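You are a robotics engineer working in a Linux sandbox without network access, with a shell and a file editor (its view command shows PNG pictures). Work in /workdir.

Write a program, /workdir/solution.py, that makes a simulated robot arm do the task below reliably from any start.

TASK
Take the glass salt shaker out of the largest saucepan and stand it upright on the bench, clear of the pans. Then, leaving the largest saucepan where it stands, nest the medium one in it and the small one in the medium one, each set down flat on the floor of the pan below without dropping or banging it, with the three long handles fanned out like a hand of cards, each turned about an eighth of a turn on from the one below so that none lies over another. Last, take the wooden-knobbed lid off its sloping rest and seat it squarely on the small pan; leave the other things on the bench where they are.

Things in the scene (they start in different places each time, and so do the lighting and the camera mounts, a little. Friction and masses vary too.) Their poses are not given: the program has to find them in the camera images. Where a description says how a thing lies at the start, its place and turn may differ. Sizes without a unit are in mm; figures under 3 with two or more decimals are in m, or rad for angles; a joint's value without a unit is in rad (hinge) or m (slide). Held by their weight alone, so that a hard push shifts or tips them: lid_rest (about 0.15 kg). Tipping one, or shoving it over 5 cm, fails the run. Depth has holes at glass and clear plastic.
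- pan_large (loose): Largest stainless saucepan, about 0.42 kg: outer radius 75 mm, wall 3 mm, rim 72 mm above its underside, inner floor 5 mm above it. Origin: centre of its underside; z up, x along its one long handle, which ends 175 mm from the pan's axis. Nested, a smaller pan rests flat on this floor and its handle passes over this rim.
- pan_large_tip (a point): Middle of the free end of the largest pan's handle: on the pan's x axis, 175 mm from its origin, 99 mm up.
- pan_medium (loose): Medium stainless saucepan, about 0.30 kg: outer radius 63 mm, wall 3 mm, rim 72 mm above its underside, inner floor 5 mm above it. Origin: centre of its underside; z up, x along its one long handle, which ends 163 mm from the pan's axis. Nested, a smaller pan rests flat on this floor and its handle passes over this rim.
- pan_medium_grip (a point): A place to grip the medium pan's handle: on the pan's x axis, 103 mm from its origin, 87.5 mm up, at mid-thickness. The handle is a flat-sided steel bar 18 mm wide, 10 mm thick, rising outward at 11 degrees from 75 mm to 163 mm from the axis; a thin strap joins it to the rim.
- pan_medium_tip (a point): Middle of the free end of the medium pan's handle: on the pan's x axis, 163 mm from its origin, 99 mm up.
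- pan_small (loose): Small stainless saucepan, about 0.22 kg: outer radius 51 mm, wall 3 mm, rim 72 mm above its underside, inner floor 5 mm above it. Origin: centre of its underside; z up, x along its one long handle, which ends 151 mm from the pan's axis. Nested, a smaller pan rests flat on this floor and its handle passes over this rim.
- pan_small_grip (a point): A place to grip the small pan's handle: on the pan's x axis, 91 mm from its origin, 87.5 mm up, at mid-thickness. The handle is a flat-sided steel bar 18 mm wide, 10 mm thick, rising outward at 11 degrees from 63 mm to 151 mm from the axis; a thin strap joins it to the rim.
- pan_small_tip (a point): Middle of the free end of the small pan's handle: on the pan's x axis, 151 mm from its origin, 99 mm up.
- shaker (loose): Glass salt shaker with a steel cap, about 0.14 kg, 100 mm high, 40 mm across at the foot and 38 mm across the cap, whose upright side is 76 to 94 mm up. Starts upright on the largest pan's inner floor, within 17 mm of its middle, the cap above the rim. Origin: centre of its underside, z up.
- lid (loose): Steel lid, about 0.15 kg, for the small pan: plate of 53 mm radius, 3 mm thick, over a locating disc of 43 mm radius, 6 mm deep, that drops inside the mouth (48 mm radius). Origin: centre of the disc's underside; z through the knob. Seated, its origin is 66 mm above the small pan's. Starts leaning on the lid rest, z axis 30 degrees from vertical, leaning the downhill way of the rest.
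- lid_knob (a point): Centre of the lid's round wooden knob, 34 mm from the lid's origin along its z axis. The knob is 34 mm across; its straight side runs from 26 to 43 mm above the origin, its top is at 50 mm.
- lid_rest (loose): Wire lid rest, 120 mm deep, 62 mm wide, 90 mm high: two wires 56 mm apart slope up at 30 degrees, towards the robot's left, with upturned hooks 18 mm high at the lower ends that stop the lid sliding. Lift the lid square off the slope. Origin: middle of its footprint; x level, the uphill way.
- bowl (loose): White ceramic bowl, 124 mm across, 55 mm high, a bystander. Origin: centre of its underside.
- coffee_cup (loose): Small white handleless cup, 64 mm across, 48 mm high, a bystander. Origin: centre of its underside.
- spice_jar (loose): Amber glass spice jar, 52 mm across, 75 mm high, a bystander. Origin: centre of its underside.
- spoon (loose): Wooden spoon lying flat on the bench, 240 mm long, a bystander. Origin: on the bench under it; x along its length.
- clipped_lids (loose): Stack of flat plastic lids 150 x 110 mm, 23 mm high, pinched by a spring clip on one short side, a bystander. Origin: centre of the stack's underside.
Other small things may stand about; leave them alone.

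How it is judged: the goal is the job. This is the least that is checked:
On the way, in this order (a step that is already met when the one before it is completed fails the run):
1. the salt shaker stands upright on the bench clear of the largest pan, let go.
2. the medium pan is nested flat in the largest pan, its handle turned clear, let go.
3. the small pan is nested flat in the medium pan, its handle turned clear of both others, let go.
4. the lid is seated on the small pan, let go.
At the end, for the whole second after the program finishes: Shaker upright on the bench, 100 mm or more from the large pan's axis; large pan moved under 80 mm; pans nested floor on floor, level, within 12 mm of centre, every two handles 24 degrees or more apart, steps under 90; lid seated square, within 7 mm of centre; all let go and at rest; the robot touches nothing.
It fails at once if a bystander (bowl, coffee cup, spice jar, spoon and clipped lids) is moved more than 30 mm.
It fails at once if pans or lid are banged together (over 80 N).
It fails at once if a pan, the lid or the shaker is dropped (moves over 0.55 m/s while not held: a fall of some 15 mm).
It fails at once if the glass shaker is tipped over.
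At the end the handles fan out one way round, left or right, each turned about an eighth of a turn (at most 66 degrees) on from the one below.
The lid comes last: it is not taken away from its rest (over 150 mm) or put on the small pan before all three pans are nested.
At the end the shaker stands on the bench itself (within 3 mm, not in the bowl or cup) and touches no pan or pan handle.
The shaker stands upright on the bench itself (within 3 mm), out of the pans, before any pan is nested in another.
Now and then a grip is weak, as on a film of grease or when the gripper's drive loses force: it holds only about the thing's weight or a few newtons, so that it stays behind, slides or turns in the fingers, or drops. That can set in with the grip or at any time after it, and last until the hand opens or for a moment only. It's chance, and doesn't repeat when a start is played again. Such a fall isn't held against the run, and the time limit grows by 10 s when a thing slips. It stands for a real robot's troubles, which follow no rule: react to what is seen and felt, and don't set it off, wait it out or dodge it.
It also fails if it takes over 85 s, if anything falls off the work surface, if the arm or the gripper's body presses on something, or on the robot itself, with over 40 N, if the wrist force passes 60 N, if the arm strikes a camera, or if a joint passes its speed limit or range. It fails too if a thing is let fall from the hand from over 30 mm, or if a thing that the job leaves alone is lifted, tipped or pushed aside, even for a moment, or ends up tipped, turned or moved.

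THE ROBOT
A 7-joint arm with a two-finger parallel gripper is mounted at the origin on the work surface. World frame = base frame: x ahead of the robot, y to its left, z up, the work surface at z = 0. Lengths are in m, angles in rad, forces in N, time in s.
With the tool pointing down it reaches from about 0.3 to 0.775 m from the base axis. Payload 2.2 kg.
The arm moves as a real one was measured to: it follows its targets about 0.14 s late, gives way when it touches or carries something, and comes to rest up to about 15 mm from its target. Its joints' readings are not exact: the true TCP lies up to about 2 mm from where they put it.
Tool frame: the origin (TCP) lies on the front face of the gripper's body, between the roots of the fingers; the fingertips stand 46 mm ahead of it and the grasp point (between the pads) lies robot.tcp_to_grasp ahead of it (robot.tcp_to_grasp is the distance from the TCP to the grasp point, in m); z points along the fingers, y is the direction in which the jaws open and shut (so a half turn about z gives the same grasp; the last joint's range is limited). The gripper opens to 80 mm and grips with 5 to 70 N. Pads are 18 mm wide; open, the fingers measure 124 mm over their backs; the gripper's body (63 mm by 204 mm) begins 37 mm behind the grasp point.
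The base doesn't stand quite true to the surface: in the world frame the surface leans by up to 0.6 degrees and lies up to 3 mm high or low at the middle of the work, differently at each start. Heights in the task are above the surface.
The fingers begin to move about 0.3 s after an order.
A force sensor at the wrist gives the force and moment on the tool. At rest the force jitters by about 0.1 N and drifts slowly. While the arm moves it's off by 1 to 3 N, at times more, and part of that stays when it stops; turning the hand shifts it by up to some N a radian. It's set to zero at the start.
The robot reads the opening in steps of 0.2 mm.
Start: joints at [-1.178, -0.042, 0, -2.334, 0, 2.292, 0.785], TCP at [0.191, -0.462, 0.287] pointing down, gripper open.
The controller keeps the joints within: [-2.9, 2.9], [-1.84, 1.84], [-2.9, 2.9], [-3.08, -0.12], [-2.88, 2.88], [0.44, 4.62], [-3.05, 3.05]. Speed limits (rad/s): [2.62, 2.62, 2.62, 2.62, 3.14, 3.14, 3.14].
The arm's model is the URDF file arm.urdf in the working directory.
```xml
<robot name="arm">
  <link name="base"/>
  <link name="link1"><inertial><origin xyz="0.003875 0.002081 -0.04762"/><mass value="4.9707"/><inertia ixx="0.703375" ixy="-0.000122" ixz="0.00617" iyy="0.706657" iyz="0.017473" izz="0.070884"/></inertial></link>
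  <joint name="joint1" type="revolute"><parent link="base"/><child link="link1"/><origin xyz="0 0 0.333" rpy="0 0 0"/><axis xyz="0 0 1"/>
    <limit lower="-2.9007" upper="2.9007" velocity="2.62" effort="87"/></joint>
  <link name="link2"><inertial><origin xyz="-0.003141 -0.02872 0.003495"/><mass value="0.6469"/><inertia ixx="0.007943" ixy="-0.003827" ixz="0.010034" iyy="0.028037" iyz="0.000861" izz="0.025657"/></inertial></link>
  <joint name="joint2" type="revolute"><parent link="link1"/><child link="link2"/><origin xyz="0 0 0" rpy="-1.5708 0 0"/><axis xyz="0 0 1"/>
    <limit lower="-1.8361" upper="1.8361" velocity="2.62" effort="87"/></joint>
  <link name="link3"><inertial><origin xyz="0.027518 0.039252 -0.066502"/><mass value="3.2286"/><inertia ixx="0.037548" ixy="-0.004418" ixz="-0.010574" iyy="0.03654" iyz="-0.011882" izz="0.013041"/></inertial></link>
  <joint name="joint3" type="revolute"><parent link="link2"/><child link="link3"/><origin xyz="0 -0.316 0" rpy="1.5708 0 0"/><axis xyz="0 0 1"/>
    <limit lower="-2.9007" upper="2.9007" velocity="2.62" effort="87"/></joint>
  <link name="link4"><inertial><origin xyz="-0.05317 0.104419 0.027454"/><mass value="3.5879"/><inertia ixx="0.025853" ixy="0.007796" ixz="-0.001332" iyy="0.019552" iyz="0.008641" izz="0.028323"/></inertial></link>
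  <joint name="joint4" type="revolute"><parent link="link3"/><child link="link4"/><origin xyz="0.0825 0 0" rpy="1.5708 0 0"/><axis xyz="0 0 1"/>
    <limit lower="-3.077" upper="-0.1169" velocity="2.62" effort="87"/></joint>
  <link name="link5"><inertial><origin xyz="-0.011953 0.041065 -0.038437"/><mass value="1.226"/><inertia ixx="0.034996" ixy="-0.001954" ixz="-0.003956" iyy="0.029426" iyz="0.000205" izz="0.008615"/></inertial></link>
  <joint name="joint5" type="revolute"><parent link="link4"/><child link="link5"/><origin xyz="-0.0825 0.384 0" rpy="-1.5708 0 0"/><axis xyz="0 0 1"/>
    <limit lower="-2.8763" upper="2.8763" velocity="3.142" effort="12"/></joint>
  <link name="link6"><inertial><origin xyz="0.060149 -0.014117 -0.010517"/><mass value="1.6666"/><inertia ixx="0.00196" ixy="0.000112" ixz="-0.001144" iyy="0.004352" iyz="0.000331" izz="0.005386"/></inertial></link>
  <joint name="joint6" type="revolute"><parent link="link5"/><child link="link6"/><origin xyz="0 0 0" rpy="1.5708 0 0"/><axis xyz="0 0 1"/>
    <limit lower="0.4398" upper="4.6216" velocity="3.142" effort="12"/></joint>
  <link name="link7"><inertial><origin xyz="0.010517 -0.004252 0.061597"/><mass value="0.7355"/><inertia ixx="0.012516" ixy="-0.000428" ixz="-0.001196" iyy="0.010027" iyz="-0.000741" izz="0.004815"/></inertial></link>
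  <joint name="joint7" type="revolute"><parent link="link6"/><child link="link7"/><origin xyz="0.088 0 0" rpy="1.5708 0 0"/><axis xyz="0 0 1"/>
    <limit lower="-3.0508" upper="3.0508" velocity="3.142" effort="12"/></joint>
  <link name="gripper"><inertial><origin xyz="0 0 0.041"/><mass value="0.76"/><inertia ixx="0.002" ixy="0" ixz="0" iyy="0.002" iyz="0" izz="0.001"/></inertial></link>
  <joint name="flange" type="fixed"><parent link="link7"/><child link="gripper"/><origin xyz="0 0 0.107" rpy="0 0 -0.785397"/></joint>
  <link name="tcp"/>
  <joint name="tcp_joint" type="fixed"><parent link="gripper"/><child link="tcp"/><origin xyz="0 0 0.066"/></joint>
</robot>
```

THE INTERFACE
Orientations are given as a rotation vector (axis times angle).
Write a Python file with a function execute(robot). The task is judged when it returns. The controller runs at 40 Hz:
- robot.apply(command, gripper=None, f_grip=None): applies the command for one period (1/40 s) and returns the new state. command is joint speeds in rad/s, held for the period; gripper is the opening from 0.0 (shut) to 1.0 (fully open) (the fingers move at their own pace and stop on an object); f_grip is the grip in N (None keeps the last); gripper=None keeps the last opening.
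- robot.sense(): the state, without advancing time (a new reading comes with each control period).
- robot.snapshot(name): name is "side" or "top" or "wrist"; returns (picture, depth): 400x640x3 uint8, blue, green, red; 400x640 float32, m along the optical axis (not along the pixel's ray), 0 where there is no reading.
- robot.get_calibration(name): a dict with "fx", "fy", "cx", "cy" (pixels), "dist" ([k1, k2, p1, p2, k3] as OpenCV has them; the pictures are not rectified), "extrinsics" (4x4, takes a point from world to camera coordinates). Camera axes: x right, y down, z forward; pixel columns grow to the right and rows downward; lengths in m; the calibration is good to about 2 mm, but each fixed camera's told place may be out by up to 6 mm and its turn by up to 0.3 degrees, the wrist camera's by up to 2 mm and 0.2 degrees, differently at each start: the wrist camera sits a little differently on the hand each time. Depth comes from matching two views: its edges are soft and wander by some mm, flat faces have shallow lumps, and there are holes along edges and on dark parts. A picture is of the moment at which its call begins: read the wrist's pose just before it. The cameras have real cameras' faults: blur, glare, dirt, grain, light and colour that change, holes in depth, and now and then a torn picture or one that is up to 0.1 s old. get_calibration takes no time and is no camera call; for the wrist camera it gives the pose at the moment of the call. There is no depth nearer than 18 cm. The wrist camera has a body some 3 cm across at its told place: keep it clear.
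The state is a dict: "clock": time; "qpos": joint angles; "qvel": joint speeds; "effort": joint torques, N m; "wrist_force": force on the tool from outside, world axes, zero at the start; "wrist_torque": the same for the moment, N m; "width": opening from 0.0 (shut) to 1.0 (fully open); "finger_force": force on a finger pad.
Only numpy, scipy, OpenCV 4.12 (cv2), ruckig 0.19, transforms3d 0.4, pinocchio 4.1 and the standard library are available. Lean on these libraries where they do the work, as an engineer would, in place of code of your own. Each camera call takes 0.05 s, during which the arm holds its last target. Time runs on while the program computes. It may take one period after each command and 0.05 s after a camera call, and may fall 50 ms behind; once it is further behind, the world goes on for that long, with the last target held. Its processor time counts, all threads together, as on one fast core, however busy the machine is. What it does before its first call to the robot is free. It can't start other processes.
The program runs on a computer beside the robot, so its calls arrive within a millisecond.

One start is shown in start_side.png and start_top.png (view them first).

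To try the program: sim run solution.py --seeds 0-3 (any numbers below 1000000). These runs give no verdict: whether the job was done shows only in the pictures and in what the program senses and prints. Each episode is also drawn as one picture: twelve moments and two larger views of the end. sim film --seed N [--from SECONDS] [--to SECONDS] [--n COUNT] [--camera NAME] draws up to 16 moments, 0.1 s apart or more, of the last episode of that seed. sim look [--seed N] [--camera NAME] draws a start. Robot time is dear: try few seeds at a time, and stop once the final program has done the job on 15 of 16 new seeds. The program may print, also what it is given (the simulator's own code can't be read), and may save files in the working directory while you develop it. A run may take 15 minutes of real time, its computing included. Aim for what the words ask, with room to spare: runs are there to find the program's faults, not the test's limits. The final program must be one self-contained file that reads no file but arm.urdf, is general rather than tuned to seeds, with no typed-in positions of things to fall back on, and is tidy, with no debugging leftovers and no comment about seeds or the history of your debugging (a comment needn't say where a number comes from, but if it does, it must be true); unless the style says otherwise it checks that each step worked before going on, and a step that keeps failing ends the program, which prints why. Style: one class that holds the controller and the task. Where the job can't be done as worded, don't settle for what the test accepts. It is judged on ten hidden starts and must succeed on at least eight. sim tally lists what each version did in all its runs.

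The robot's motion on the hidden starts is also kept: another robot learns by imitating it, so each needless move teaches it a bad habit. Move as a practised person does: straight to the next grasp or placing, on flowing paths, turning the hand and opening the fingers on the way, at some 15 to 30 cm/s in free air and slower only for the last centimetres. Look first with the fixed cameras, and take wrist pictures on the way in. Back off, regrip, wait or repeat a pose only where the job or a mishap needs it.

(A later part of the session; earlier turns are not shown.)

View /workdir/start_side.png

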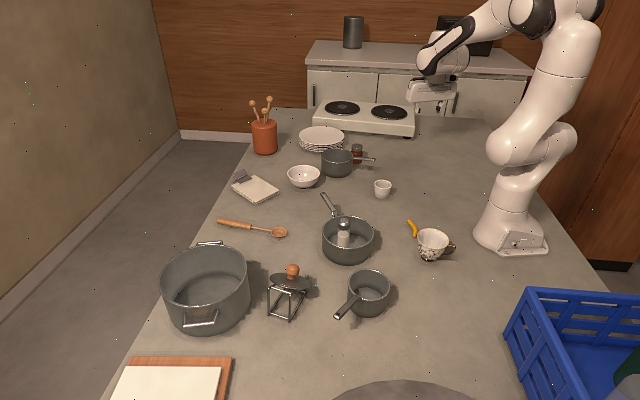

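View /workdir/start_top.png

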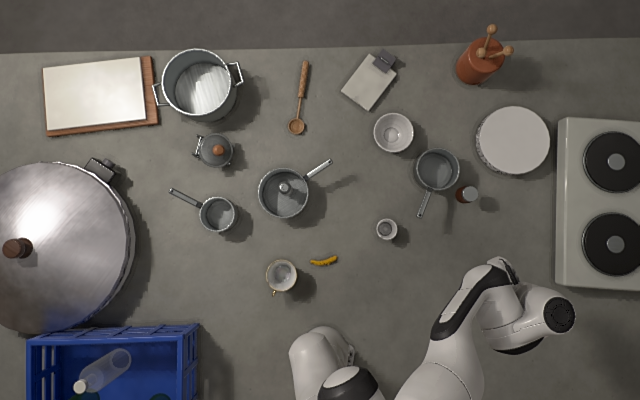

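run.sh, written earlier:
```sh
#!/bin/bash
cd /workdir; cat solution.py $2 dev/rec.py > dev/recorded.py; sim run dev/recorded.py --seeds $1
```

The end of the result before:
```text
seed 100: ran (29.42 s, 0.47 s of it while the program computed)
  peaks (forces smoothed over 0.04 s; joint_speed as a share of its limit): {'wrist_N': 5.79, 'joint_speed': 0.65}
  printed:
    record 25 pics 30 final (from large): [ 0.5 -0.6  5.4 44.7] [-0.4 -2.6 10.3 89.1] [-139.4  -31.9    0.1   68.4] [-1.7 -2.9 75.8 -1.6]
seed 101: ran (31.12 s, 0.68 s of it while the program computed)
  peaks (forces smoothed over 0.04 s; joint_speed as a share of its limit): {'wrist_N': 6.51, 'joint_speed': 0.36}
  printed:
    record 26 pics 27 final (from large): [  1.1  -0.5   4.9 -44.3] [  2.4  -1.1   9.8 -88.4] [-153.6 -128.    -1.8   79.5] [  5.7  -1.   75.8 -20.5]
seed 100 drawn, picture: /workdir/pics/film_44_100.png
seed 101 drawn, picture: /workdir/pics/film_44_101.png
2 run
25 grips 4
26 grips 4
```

```bash
cd /workdir && sim run solution.py --seeds 104-107 | tee /tmp/o.txt; python3 dev/ends.py $(grep -o '/workdir/pics/[^ ]*png' /tmp/o.txt); sim tally | tail -1
```

View /workdir/dev/a.png

```text
seed 104: ran (28.64 s, 0.94 s of it while the program computed)
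  peaks (forces smoothed over 0.04 s; joint_speed as a share of its limit): {'wrist_N': 5.84, 'joint_speed': 0.64}
seed 105: ran (36.35 s, 2.67 s of it while the program computed)
  peaks (forces smoothed over 0.04 s; joint_speed as a share of its limit): {'wrist_N': 12.55, 'joint_speed': 0.78}
  printed:
    At 9.6 s the medium pan was in the fingers' way.
    At 14.0 s the medium pan turned in the fingers.
    At 20.4 s the medium pan was in the fingers' way.
    At 27.0 s the medium pan wouldn't go into the large pan.
    Stopped: the medium pan wouldn't go into the large pan, after 4 tries.
seed 106: ran (36.78 s, 1.0 s of it while the program computed)
  peaks (forces smoothed over 0.04 s; joint_speed as a share of its limit): {'wrist_N': 4.69, 'joint_speed': 0.72}
  printed:
    At 24.4 s the lid was held too weakly.
seed 107: ran (41.77 s, 1.07 s of it while the program computed)
  peaks (forces smoothed over 0.04 s; joint_speed as a share of its limit): {'wrist_N': 6.15, 'joint_speed': 0.5}
  printed:
    At 10.9 s the medium pan was held too weakly.
    At 30.5 s the lid was held too weakly.
seed 104 drawn, picture: /workdir/pics/film_48_104.png
seed 105 drawn, picture: /workdir/pics/film_48_105.png
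seed 106 drawn, picture: /workdir/pics/film_48_106.png
seed 107 drawn, picture: /workdir/pics/film_48_107.png
4 run
version 12, dev/recorded.py: 2 runs, on seeds 100-101; peak wrist force 6 N, highest fall 0 mm, largest shift of a thing to be left alone 2 mm
```

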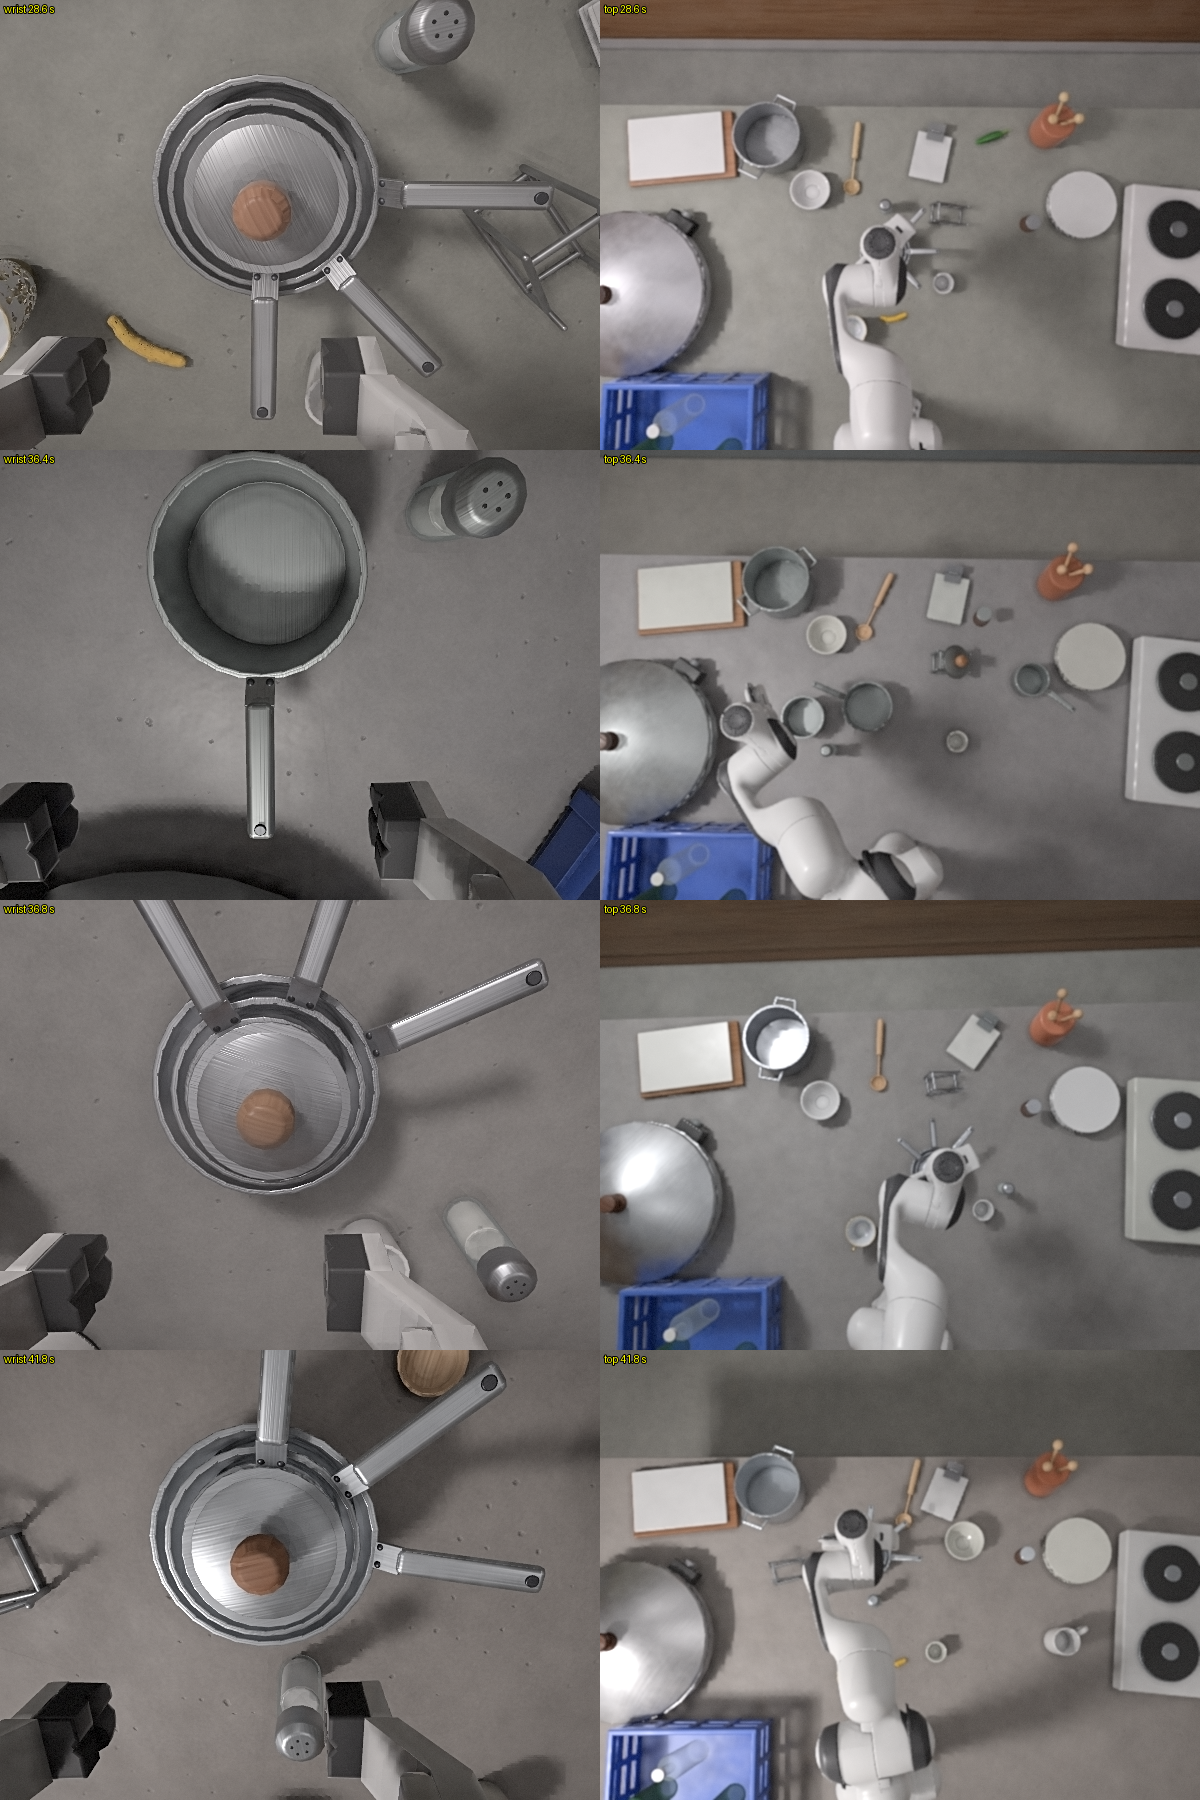

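View /workdir/pics/film_48_105.png

```bash
cd /workdir && sim tally | tail -2; sim film --seed 106 --from 22.6 --to 24.6 --n 12 --camera wrist;  sim film --seed 105 --from 8.6 --to 10.2 --n 12 --camera side; dev/run.sh 105-107; python3 dev/dips.py 27 28 29
```

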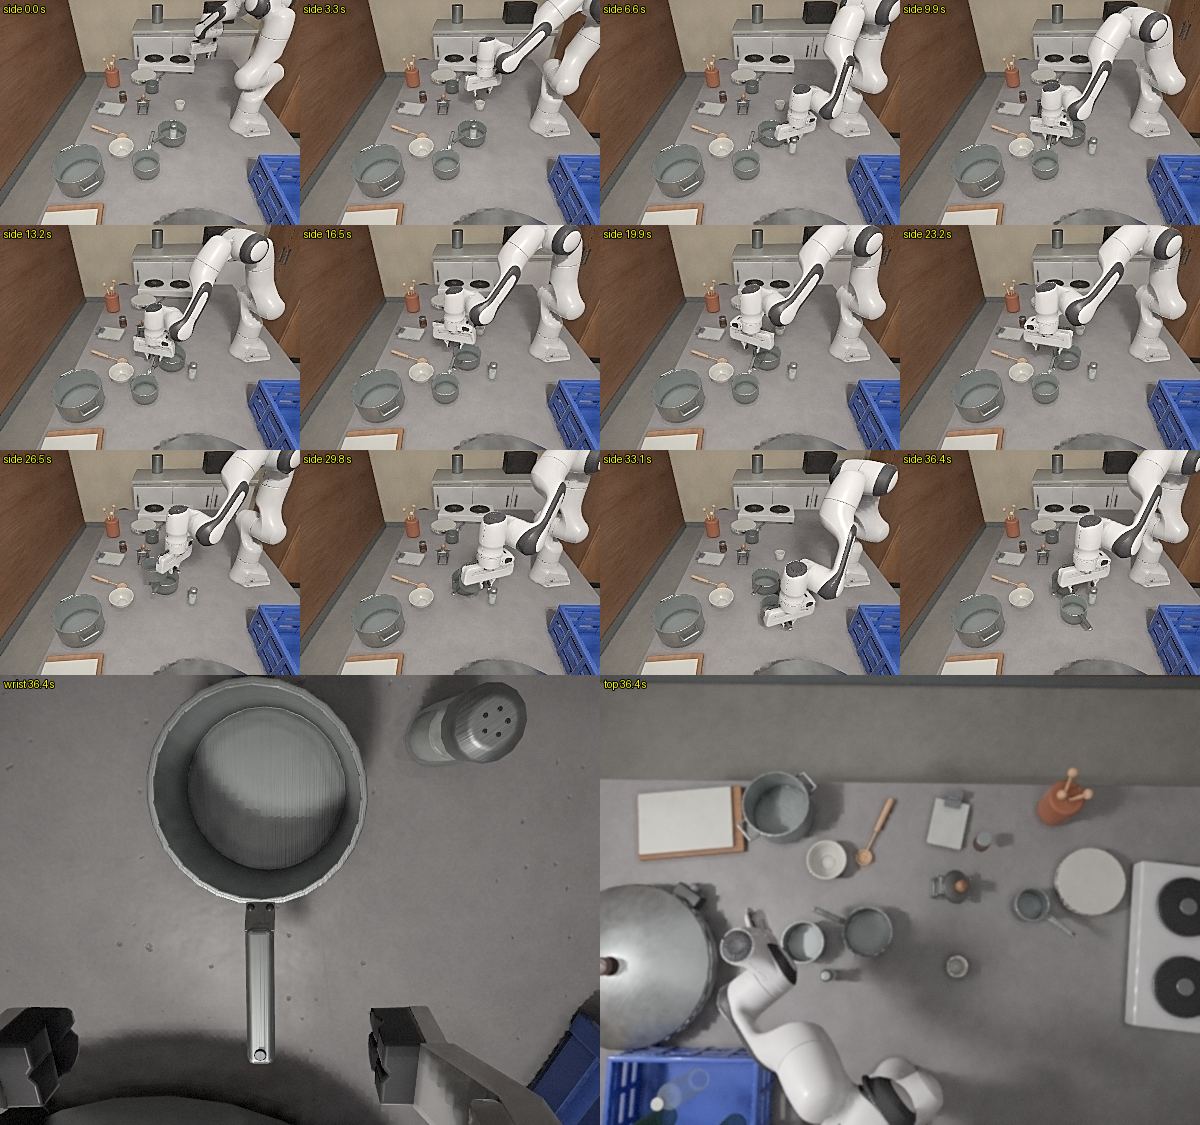

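```text
version 11, solution.py as it stands: 8 runs, on seeds 100-107; peak wrist force 13 N, highest fall 0 mm, largest shift of a thing to be left alone 9 mm
version 12, dev/recorded.py: 2 runs, on seeds 100-101; peak wrist force 6 N, highest fall 0 mm, largest shift of a thing to be left alone 2 mm
picture: /workdir/pics/part_10_106.png
picture: /workdir/pics/part_11_105.png
seed 105: ran (50.66 s, 1.93 s of it while the program computed)
  peaks (forces smoothed over 0.04 s; joint_speed as a share of its limit): {'wrist_N': 15.35, 'joint_speed': 0.74}
  printed:
    At 12.9 s the medium pan wouldn't go into the large pan.
    At 23.4 s the medium pan was held too weakly.
    At 29.6 s the medium pan wouldn't go into the large pan.
    At 41.1 s the medium pan wouldn't go into the large pan.
    Stopped: the medium pan wouldn't go into the large pan, after 4 tries.
    record 29 pics 40 final (from large): [  41.4 -179.5   -0.1  -44.7] [ 120.  -524.    -2.9  178. ] [-106.5   87.4   -0.3  -17.6] [ 171.7 -279.9   55.3 -132. ]
seed 106: ran (35.43 s, 0.72 s of it while the program computed)
  peaks (forces smoothed over 0.04 s; joint_speed as a share of its limit): {'wrist_N': 6.35, 'joint_speed': 0.71}
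  printed:
    At 9.1 s the medium pan was held too weakly.
    record 28 pics 39 final (from large): [-0.1  0.6  5.  45.5] [ 0.7 -0.6  9.9 89.7] [ -58.  -216.    -2.3   42.7] [ -3.1  -5.3  75.4 -37.3]
seed 107: ran (30.15 s, 0.7 s of it while the program computed)
  peaks (forces smoothed over 0.04 s; joint_speed as a share of its limit): {'wrist_N': 5.69, 'joint_speed': 0.54}
  printed:
    record 27 pics 29 final (from large): [-0.3  0.2  5.  44.4] [ 0.2 -0.9 10.  89.1] [-166.5  -55.    -0.5   95.8] [-0.1 -1.2 75.5 25.8]
seed 105 drawn, picture: /workdir/pics/film_51_105.png
seed 106 drawn, picture: /workdir/pics/film_51_106.png
seed 107 drawn, picture: /workdir/pics/film_51_107.png
3 run
27 grips 4
28 medium pan 9.07 after 0.18 [52, 26, 20, 18, 70, 70, 70, 70, 70, 70]
28 medium pan 9.97 after 1.07 [10, 10, 10, 10, 10, 10, 10, 10, 10, 10]
28 grips 5
29 medium pan 18.64 after 8.1 [10, 10, 10, 10, 10, 10, 10, 10, 10, 10]
29 medium pan 23.34 after 0.15 [52, 23, 16, 14, 13, 13, 13, 13, 0, 0]
29 medium pan 35.28 after 7.15 [10, 10, 10, 10, 10, 10, 10, 10, 10, 10]
29 medium pan 46.92 after 7.35 [10, 10, 10, 10, 10, 10, 10, 10, 10, 10]
29 grips 5
```

```bash
cd /workdir && head -45 ev/r29.txt | cut -c1-330; python3 dev/plot.py 28 8.4 10.4; sim look --seed 105 --camera top
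```

View /workdir/dev/a.png

View /workdir/pics/film_51_105.png

```text
  0.00-  0.43 survey [] 356ms [([428. , 120. ,  -0.5,  52. ,   0. ,   0. ]), ([560. , 336. ,   0.7, 258. ,   0. ,   0. ]), ([ 548. , -404. ,   -3.4,  230. ,    0. ,    0. ]), ([420. , 120. ,   4.5,   0. ,   0. ,   0. ]), ([ 599.7, -159.9,   54.8,  -80. ,   29.5,    5.2])]
  0.43-  1.01 plan [] 653ms (np.float64(-45.0), [([-22.5,  11.9]), ([ 78., 187.]), ([ 50., 142.]), ([135., 135.])])
  2.93-  2.93 fit ['large pan'] 10ms (1320, ([415.3, 107.2,   3.9,  52. ,   0.2,   0.2]))
  2.96-  2.96 fit ['shaker'] 5ms (171, ([409.2, 109.7,   7.9,   0. ,  -0. ,  -0. ]))
  3.06-  3.06 fit ['large pan'] 12ms (1577, ([415.4, 107.2,   3.7,  52. ,   0.1,   0.2]))
  3.08-  3.08 fit ['shaker'] 9ms (150, ([409.9, 109.7,   7.9,   0. ,   0. ,  -0. ]))
  3.18-  3.18 fit ['large pan'] 13ms (1535, ([415.6, 106.9,   3.6,  52. ,   0. ,   0.2]))
  3.21-  3.21 fit ['shaker'] 5ms (150, ([409.7, 109.7,   7.9,   0. ,   0. ,  -0. ]))
  1.01-  4.41 pick ['shaker'] 287ms 
  4.41-  4.41 free_spot ['shaker'] 6ms 
  4.41-  4.41 carry_path ['shaker'] 43ms [(([409.6, 109.7, 181.2]), 0.5), (([308. , 196. , 181.2]), 0.65)]
  4.41-  4.68 secure ['shaker'] 16ms 
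  4.68-  5.41 follow [] 38ms 
  5.41-  6.78 lower ['shaker'] 83ms (None, ([-0.4,  0.3, -1.7]))
  6.81-  7.07 plan [] 386ms (np.float64(-45.0), [([ 78., 187.]), ([ 50., 142.]), ([135., 135.])])
  7.07-  7.74 withdraw ['shaker'] 33ms 
  7.97-  7.97 fit ['shaker'] 7ms (102, ([308.9, 194.5,   3.4,  34.4,   0. ,   0. ]))
  8.07-  8.07 fit ['shaker'] 7ms (106, ([314.1, 195.4,  14.6,  34.4,  -0. ,   0. ]))
  8.17-  8.17 fit ['shaker'] 6ms (122, ([309. , 194.4,   3.4,  34.4,   0. ,  -0. ]))
  8.72-  8.72 fit ['medium pan'] 10ms (526, ([547.8, 323.5,   3.6, 259.9,   0.3,   0.1]))
  8.82-  8.82 fit ['medium pan'] 8ms (650, ([547.6, 323.6,   3.5, 260.1,   0.3,   0.3]))
  8.92-  8.92 fit ['medium pan'] 17ms (753, ([550.2, 324.9,   2.4, 260.9,   0.3,   0.3]))
  8.19- 10.24 pick ['medium pan'] 192ms 
 10.24- 10.24 carry_path ['medium pan'] 39ms [(([530.9, 228. ,  95.9]), 0.25), (([524.9, 217.6,  95.9]), 0.25), (([524.9, 217.6, 203.1]), 0.8), (([511.7, 118.9, 203.1]), 0.8)]
 10.24- 10.52 secure ['medium pan'] 11ms 
 10.52- 12.32 follow [] 93ms 
 12.32- 12.92 lower ['medium pan'] 39ms (None, ([ 2.3,  1.7, 79.5]))
 14.44- 14.57 see_hold ['medium pan'] 182ms (([-3.3,  0.5,  0. ]), np.float64(20.035241190944948))
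 14.57- 14.62 free_spot ['medium pan'] 15ms 
 14.62- 16.09 follow [] 95ms 
 18.62- 18.62 follow [] 0ms 
 16.09- 18.89 lay_down ['medium pan'] 145ms 
 13.19- 18.89 put_aside ['medium pan'] 528ms 
 20.99- 20.99 fit ['medium pan'] 20ms (1185, ([582.7,  37.5,   3.3, 366.1,   0.1,   0.2]))
 20.99- 20.99 fit ['medium pan'] 17ms (1173, ([582.7,  37.6,   3.3, 366.3,   0.2,   0.2]))
 20.99- 20.99 search ['medium pan'] 46ms 
 21.07- 21.07 fit ['medium pan'] 19ms (1171, ([582.6,  37.5,   3.4, 366.4,   0.1,   0.3]))
 21.17- 21.17 fit ['medium pan'] 10ms (1166, ([582.6,  37.5,   3.3, 366.1,   0.2,   0.3]))
 21.27- 21.27 fit ['medium pan'] 10ms (1179, ([582.6,  37.5,   3.3, 366.3,   0.2,   0.1]))
 12.92- 21.29 recover ['medium pan'] 812ms 
 21.29- 21.42 plan [] 139ms (np.float64(-45.0), [([186.3, 187. ]), ([ 50., 142.]), ([135., 135.])])
 21.49- 21.49 fit ['medium pan'] 19ms (1131, ([582.6,  37.4,   3.4, 366.4,   0.2,   0.2]))
 21.59- 21.59 fit ['medium pan'] 15ms (1131, ([582.7,  37.5,   3.2, 366.5,   0.2,   0.3]))
 21.69- 21.69 fit ['medium pan'] 17ms (1098, ([582.5,  37.5,   3.2, 366.4,   0.2,   0.3]))
 21.42- 22.89 pick ['medium pan'] 186ms 
picture: /workdir/pics/look_25.png
```

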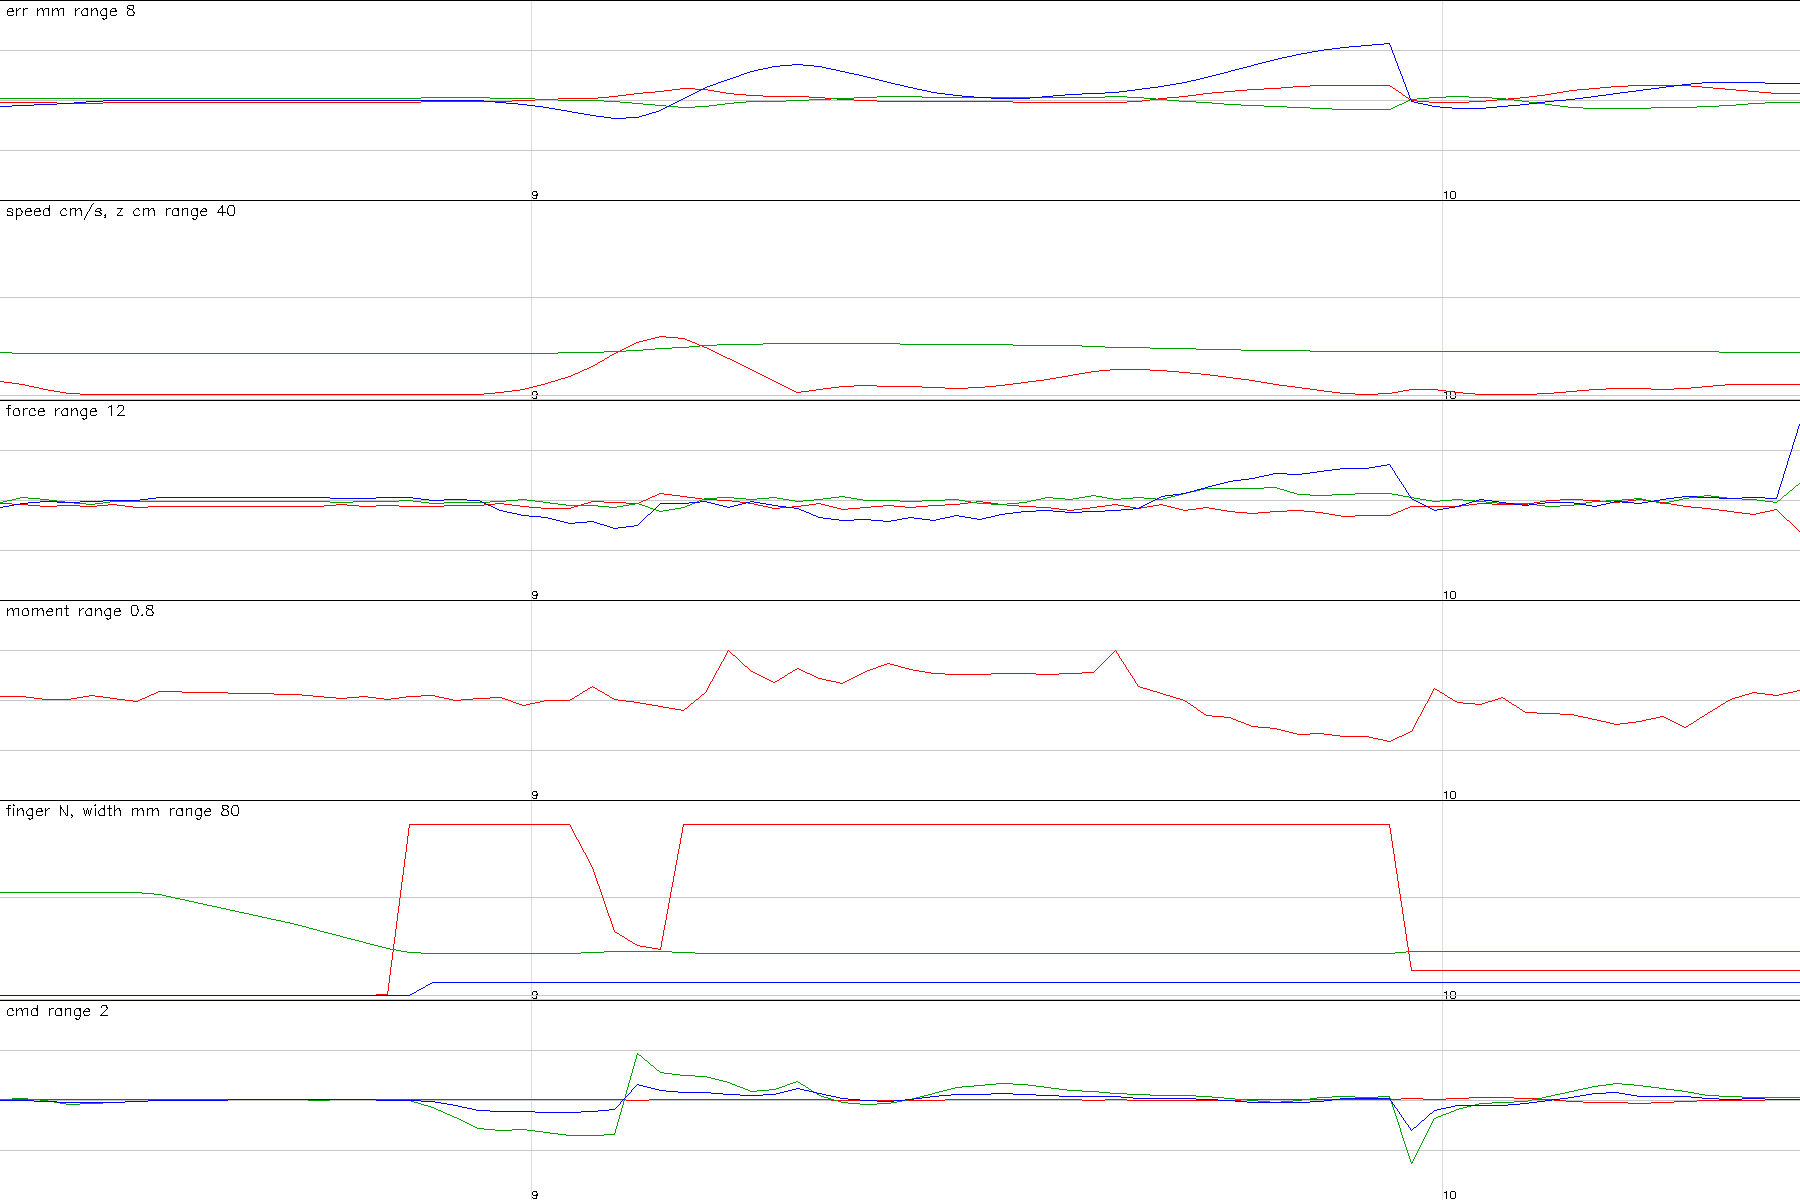

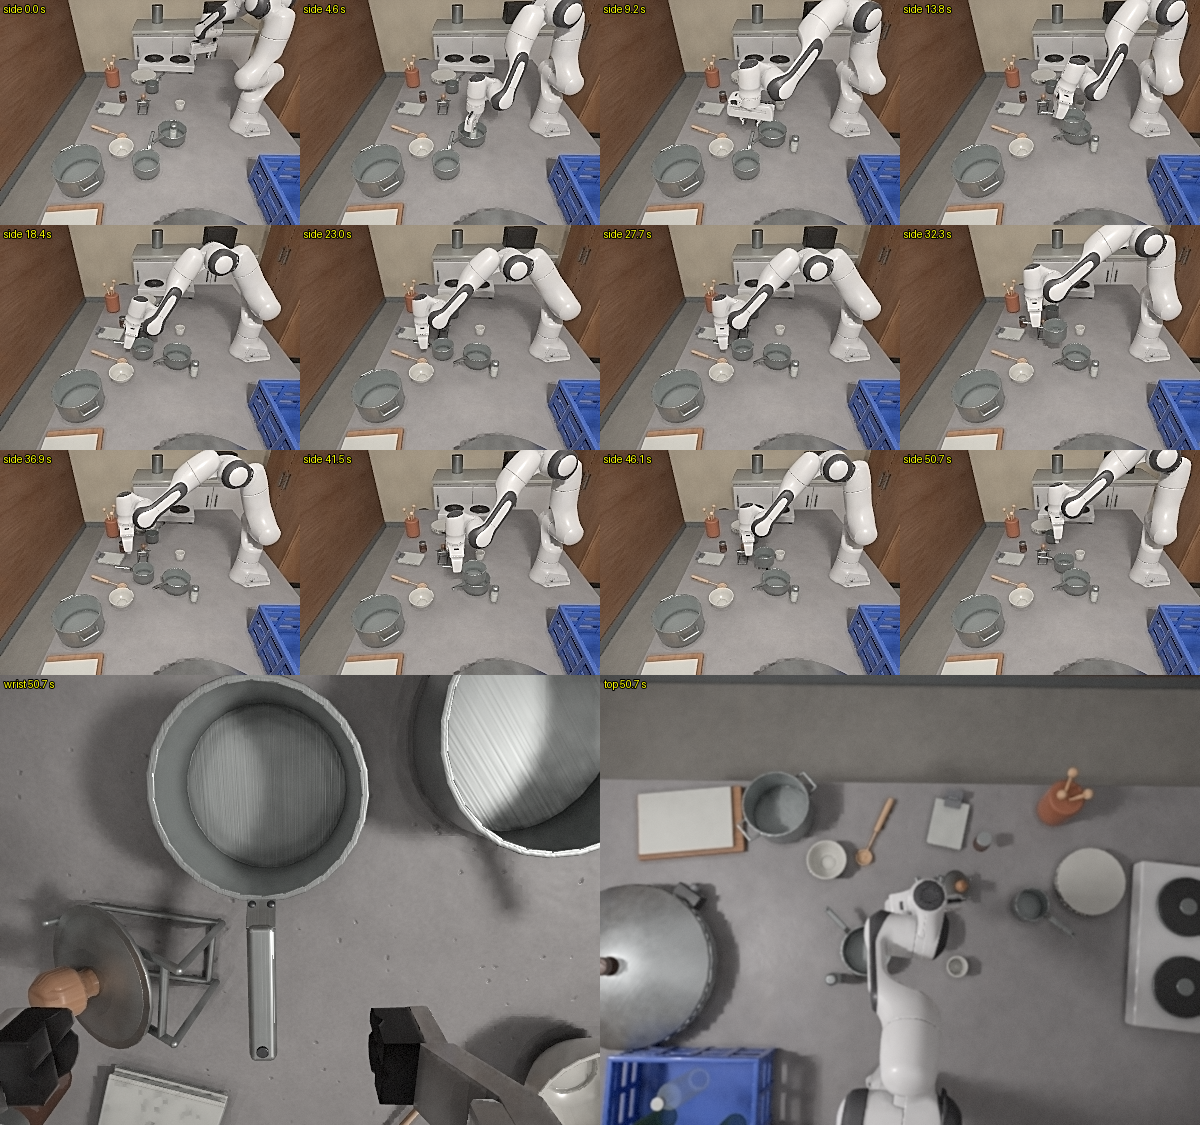

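```bash
cd /workdir && python3 -c "
import cv2
im=cv2.imread('pics/look_25.png'); print(im.shape); h,w=im.shape[:2]
cv2.imwrite('dev/b.png',cv2.resize(im[int(.4*h):int(.75*h),int(.25*w):int(.55*w)],None,fx=5*640/w,fy=5*640/w,interpolation=cv2.INTER_CUBIC))"; sim film --seed 105 --from 8.9 --to 13.2 --n 16 --camera wrist; python3 dev/plot.py 29 8.5 14
```

View /workdir/dev/b.png

View /workdir/pics/part_12_105.png

View /workdir/dev/a.png

```text
(400, 640, 3)
picture: /workdir/pics/part_12_105.png
```

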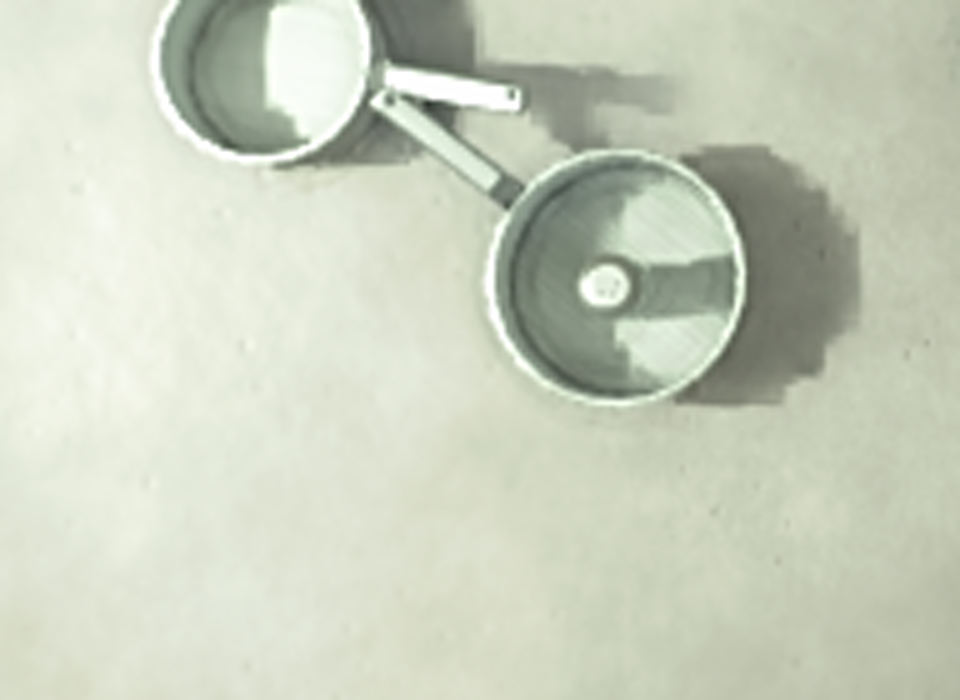

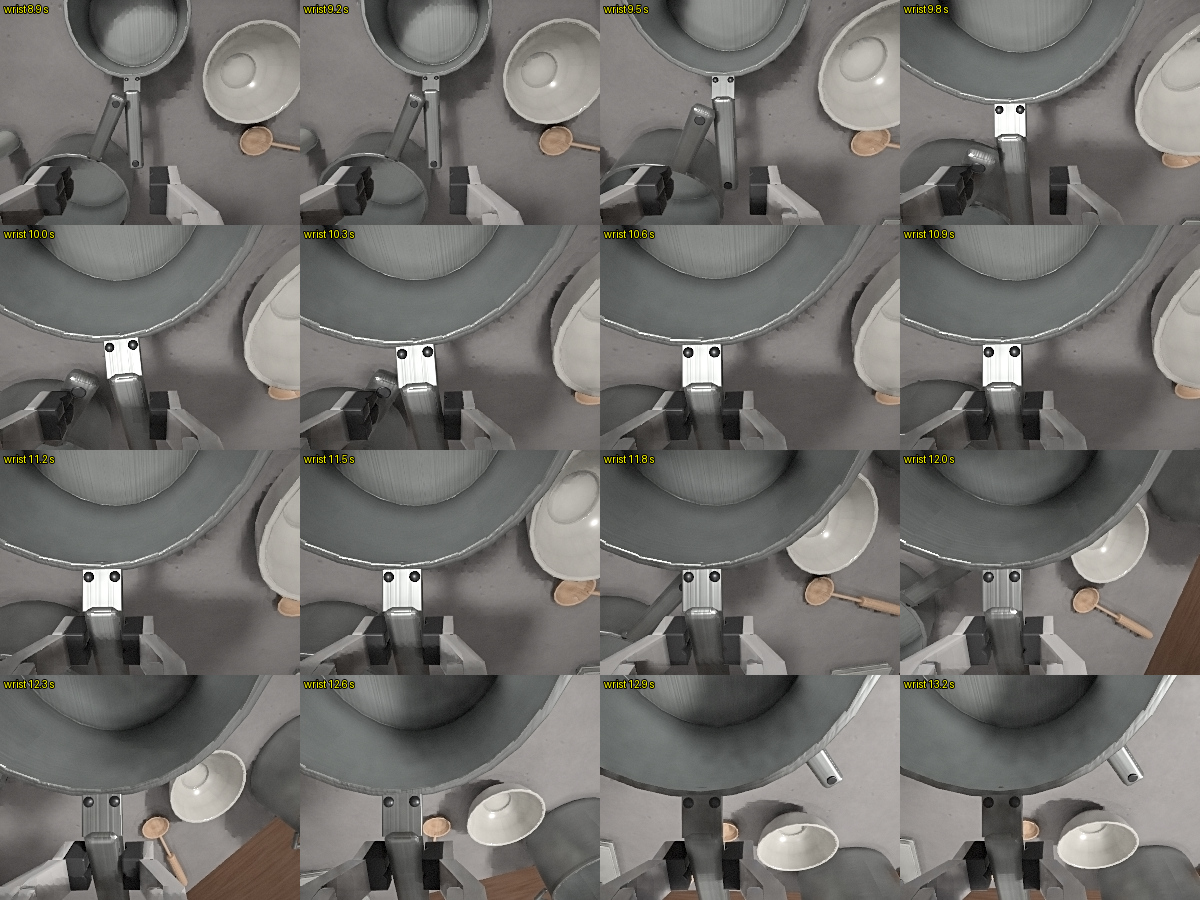

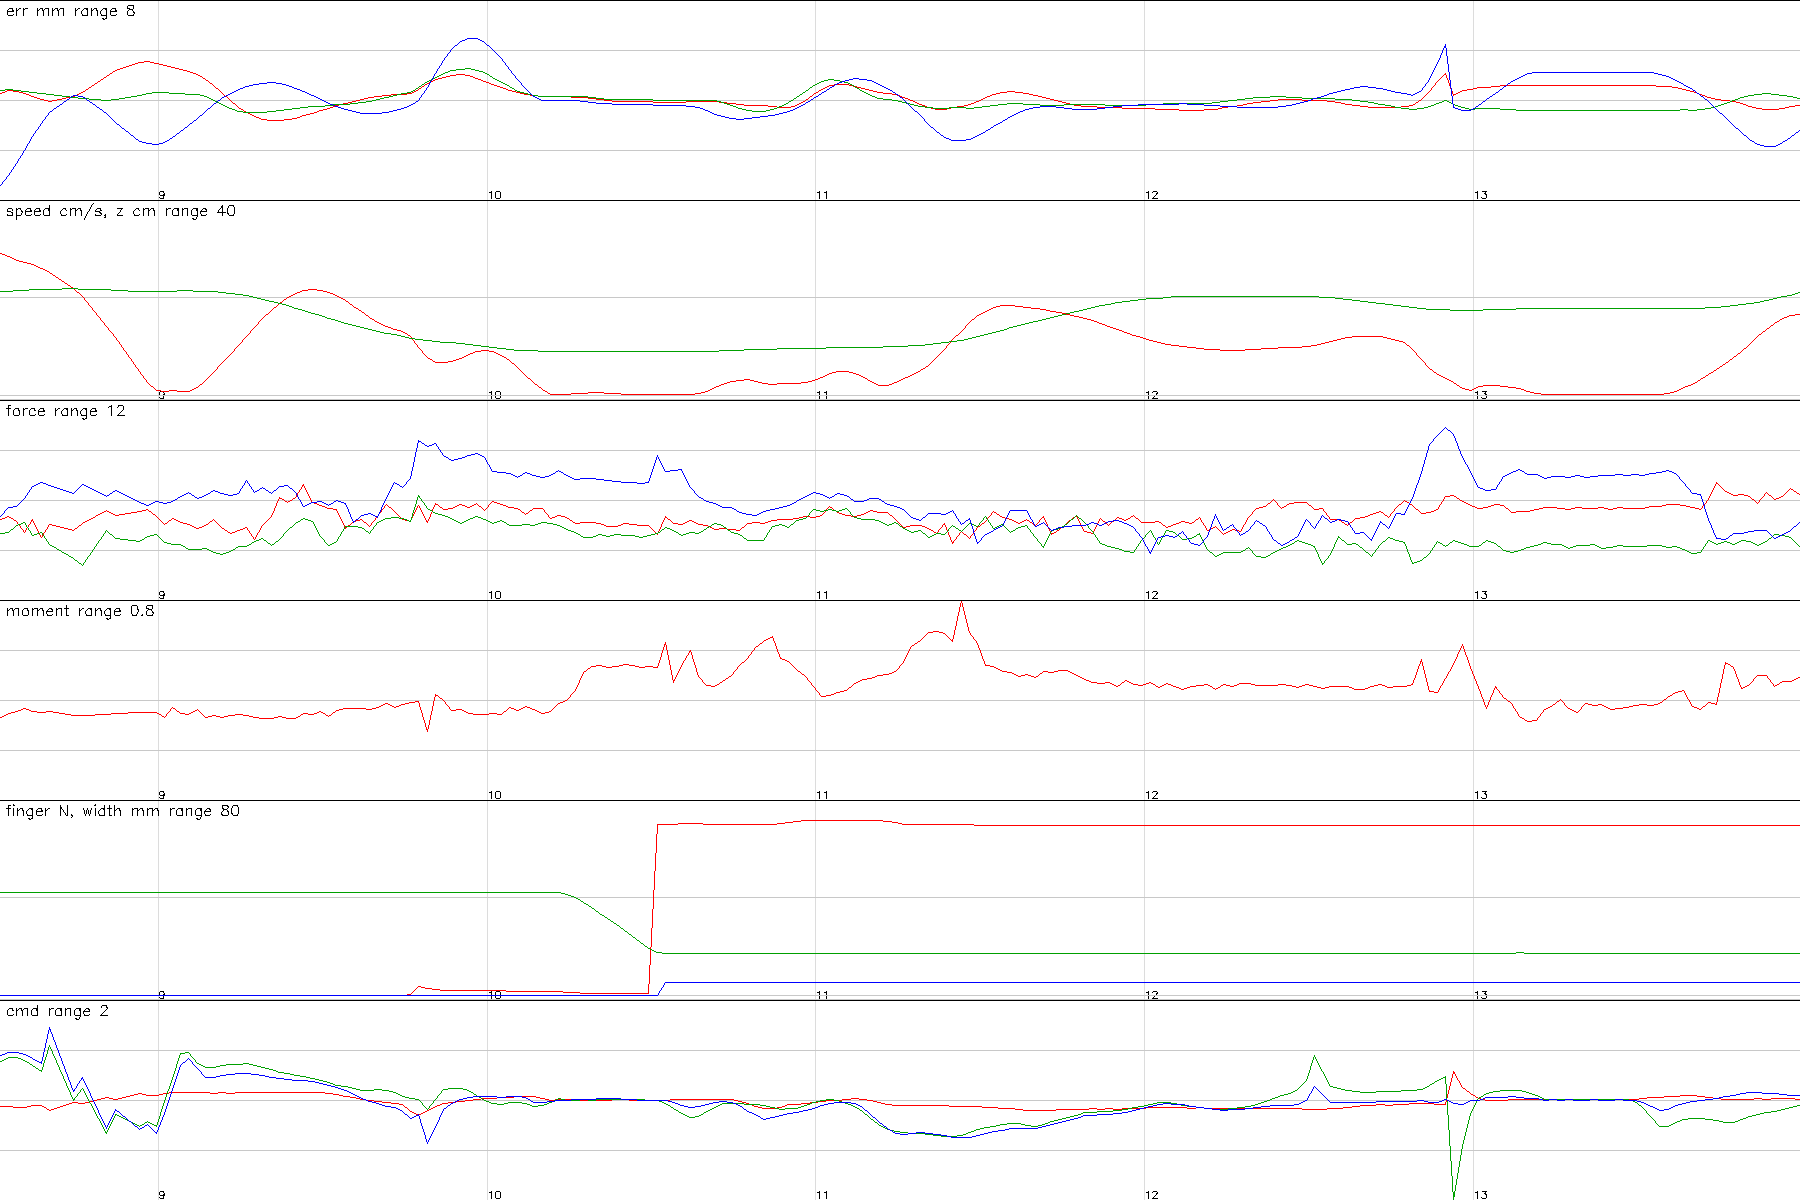

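```bash
cd /workdir && cp solution.py dev/v11.py && PYTHONPATH=dev:$PYTHONPATH python3 - <<'E'
from ed import *
rep("""            # The grips far out on the handle are kept for a pan that has had a mishap.
            grips = thing.grips if self.tries[thing] else thing.grips[:2]
""","")
rep("in product(enumerate(grips), half_turns","in product(enumerate(thing.grips), half_turns")
rep("""        for penalty, hold, turns in options:
            pick =""","""        for penalty, hold, turns in sorted(options, key=lambda option: option[0]):
            if thing.has_handle and any(way[0] < penalty + crowding - 1 for way in ways):
                break
            pick =""")
rep("""        for height in max(way[-1][2], end[2] + 0.02) + np.arange(0.016, 0.16, 0.008):""",
"""        for height in max(way[-1][2], end[2] + 0.036) + np.arange(0, 0.15, 0.008):""")
between("    def view_pose","    def twist_of",'''    def view_pose(self, thing, yaw):
        """The pose from which the hand looks down at a thing."""
        grip = self.to_world(thing.pose, thing.grips[0])
        return np.r_[grip[:2], max(grip[2], 0.085) + VIEW_RISE, yaw, 0, 0]

''')
rep("self.go(self.view_pose(self.destination()) + 0.012 * UP)","self.go(self.view_pose(thing, self.destination()[3]) + 0.012 * UP)")
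rep("self.go(self.view_pose(steps[0][1]))","self.go(self.view_pose(todo[0], steps[0][1][3]))")
rep("""        if np.linalg.norm(grasp[4:]) > LEVEL:
""","""        if np.linalg.norm(grasp[4:]) > LEVEL or np.linalg.norm((grasp - self.destination())[:2]) > 0.025:
""")
rep("""    def gripping_firmly""","""    def twist_felt(self, pan):
        \"\"\"The last two moments at the wrist, as shares of that of the pan held out level.\"\"\"
        return (np.array(self.moments)[-2:] - self.empty_moment) / self.twist_of(pan)

    def gripping_firmly""")
rep("""            twist = self.twist_of(thing)
            felt = (np.array(self.moments)[-2:] - self.empty_moment) / twist
""","""            felt = self.twist_felt(thing)
""")
rep("(felt[-1] - 1) * twist,","(felt[-1] - 1) * self.twist_of(thing),")
rep('''"""Stop, lift a pan that has slipped clear of everything and see how it lies in the fingers."""
        self.brake()
''','''"""Lift a pan that has slipped clear of everything and see how it lies in the fingers."""
''')
between("        if not thing.has_handle or self.barely_lifted() or","        self.hold = hold\n        self.empty",'''        if not thing.has_handle or self.tries[thing] >= MAX_TRIES:
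            return False
        low, tree = self.barely_lifted(), self.obstacles(thing, self.poses())
        self.brake()
        if low and not (self.gripping_firmly(thing) and self.twist_felt(thing).min() > 0.6
                        and len(self.way_out(thing, self.rest, tree, self.carried_outline(thing))) == 1):
            return False
        hold = self.inspect(thing)
        end, hand = self.hand_for(goal, hold), self.hand_outline(thing.width + FINGER_ROOM)
        if not (self.gripping_firmly(thing) and -hold.upright < MOST_DROOP and self.reachable(end)
                and self.clearance(tree, hand, end) > 0.012):
            return False
''')
rep("""        here = self.planned()
        velocity""","""        if not self.legs:
            return
        here = self.planned()
        velocity""")
between("    def recover","    @staticmethod\n    def easy_yaw",'''    def find(self, thing):
        """Look for a thing from above where it should be, from higher up if need be."""
        for height in (0.23, 0.31, 0.39):
            above = np.r_[self.to_world(thing.pose, thing.grips[0] / 2)[:2], height, self.destination()[3], 0, 0]
            above[3] = self.easy_yaw(above)
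            while not self.reachable(above) and np.linalg.norm(above[:2]) > 0.5:
                above[:2] *= 0.97
            self.go(above)
            self.until(lambda: not self.legs)
            if self.search(thing, self.wrist_view()) and self.measure([thing]) is not None:
                return
        raise Failure(f"the {thing.name} is lost, or lies so that it can't be picked up")

    def check_nest(self, top):
        """Find the uppermost pan of the nest again; the pans under it have gone with it."""
        before = top.pose
        if not self.in_view(top) or self.measure([top], pictures=4) is None:
            self.find(top)
        top.pose[2] = before[2]
        for pan in self.things[:self.things.index(top)]:
            pan.pose[:2] += (top.pose - before)[:2]

    def recover(self, thing):
        """After a mishap: empty the hand safely, and find the thing and any pan it may have nudged."""
        self.brake()
        by_nest = thing in self.below and np.linalg.norm((self.rest - self.large.pose)[:2]) < 0.25
        if self.held:
            try:
                self.watch_hold()
                self.put_aside(thing)
                thing.pose = self.thing_in(self.rest, self.hold)
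            except Mishap:
                self.brake()
                if np.linalg.norm((self.rest - self.picked_at)[:2]) > 0.03:
                    below = self.thing_in(self.rest, self.hold)
                    thing.pose = np.r_[below[:2], self.bench @ [*below[:2], 1], below[3], 0, 0]
        self.let_go(thing)
        self.until(lambda: self.gap() > thing.width + 0.010, timeout=1.5)
        here = self.destination()
        self.go(np.r_[here[:2], max(here[2], 0.2), here[3], 0, 0])
        self.until(lambda: self.time_left() < 0.4)
        self.opening = MAX_OPENING
        self.find(thing)
        if by_nest:
            self.check_nest(self.below[thing])

''')
save()
E
cat dev/grab.py dev/t3.py; ls data
```

```text
import numpy as np, pickle, time, os
def execute(robot):
    d={}
    d['state']=robot.sense()
    for n in ('top','side','wrist'):
        d[n]=(robot.get_calibration(n),)+tuple(robot.snapshot(n))
    d['top2']=(robot.get_calibration('top'),)+tuple(robot.snapshot('top'))
    print(d['state'], robot.tcp_to_grasp, [a for a in dir(robot) if a[0]!='_'])
    for n in ('top','side','wrist'): print(n,d[n][0])
    k=len(os.listdir('data'))
    pickle.dump(d,open(f'data/s{k}.pkl','wb'))
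import sys,time; sys.path.insert(0,'.')
from solution import *
from armsim import Fake
np.set_printoptions(precision=1,suppress=True,linewidth=200)
for k in range(10):
    r=Fake(k); r.apply=lambda *a:0; c=PanNester(r); c.survey(); H=c.height_map(c.top_view()[0])
    t=time.time(); todo=[c.shaker,c.medium,c.small,c.lid]; st=c.plan(todo); print(k,'plan',round(time.time()-t,2),np.degrees(c.fan),[round(float(c.detect(x,H)[0]),2) for x in c.things],c.lid.pose*1e3)
    for th,(hold,pick,place) in zip(todo,st):
        c.hold=hold; t=time.time()
        if th is c.shaker: place=c.free_spot(th,pick[3],c.shaker_cost(st[1:]))
        p=c.carry_path(th,pick,place,c.carried_outline(th)); print('  ',th.name,np.degrees([hold.upright,pick[3],place[3]]),round(c.stretch(pick),2),round(time.time()-t,2),[((x-pick)[:3]*1e3,b) for x,_,b in p]); th.pose=c.thing_in(place,hold)
r=Fake(); c=PanNester(r); c.go(np.array([.5,0,.2,0,0,0])); c.until(lambda:r.t>1); a=c.hand_pose(); t=r.t; c.brake(); print(r.t-t,(c.hand_pose()-a)*1e3, c.profile(8.,100.,8.).duration)
droop.pkl
ident.pkl
s0.pkl
s1.pkl
s2.pkl
s3.pkl
s4.pkl
s5.pkl
s6.pkl
s7.pkl
s8.pkl
s9.pkl
```

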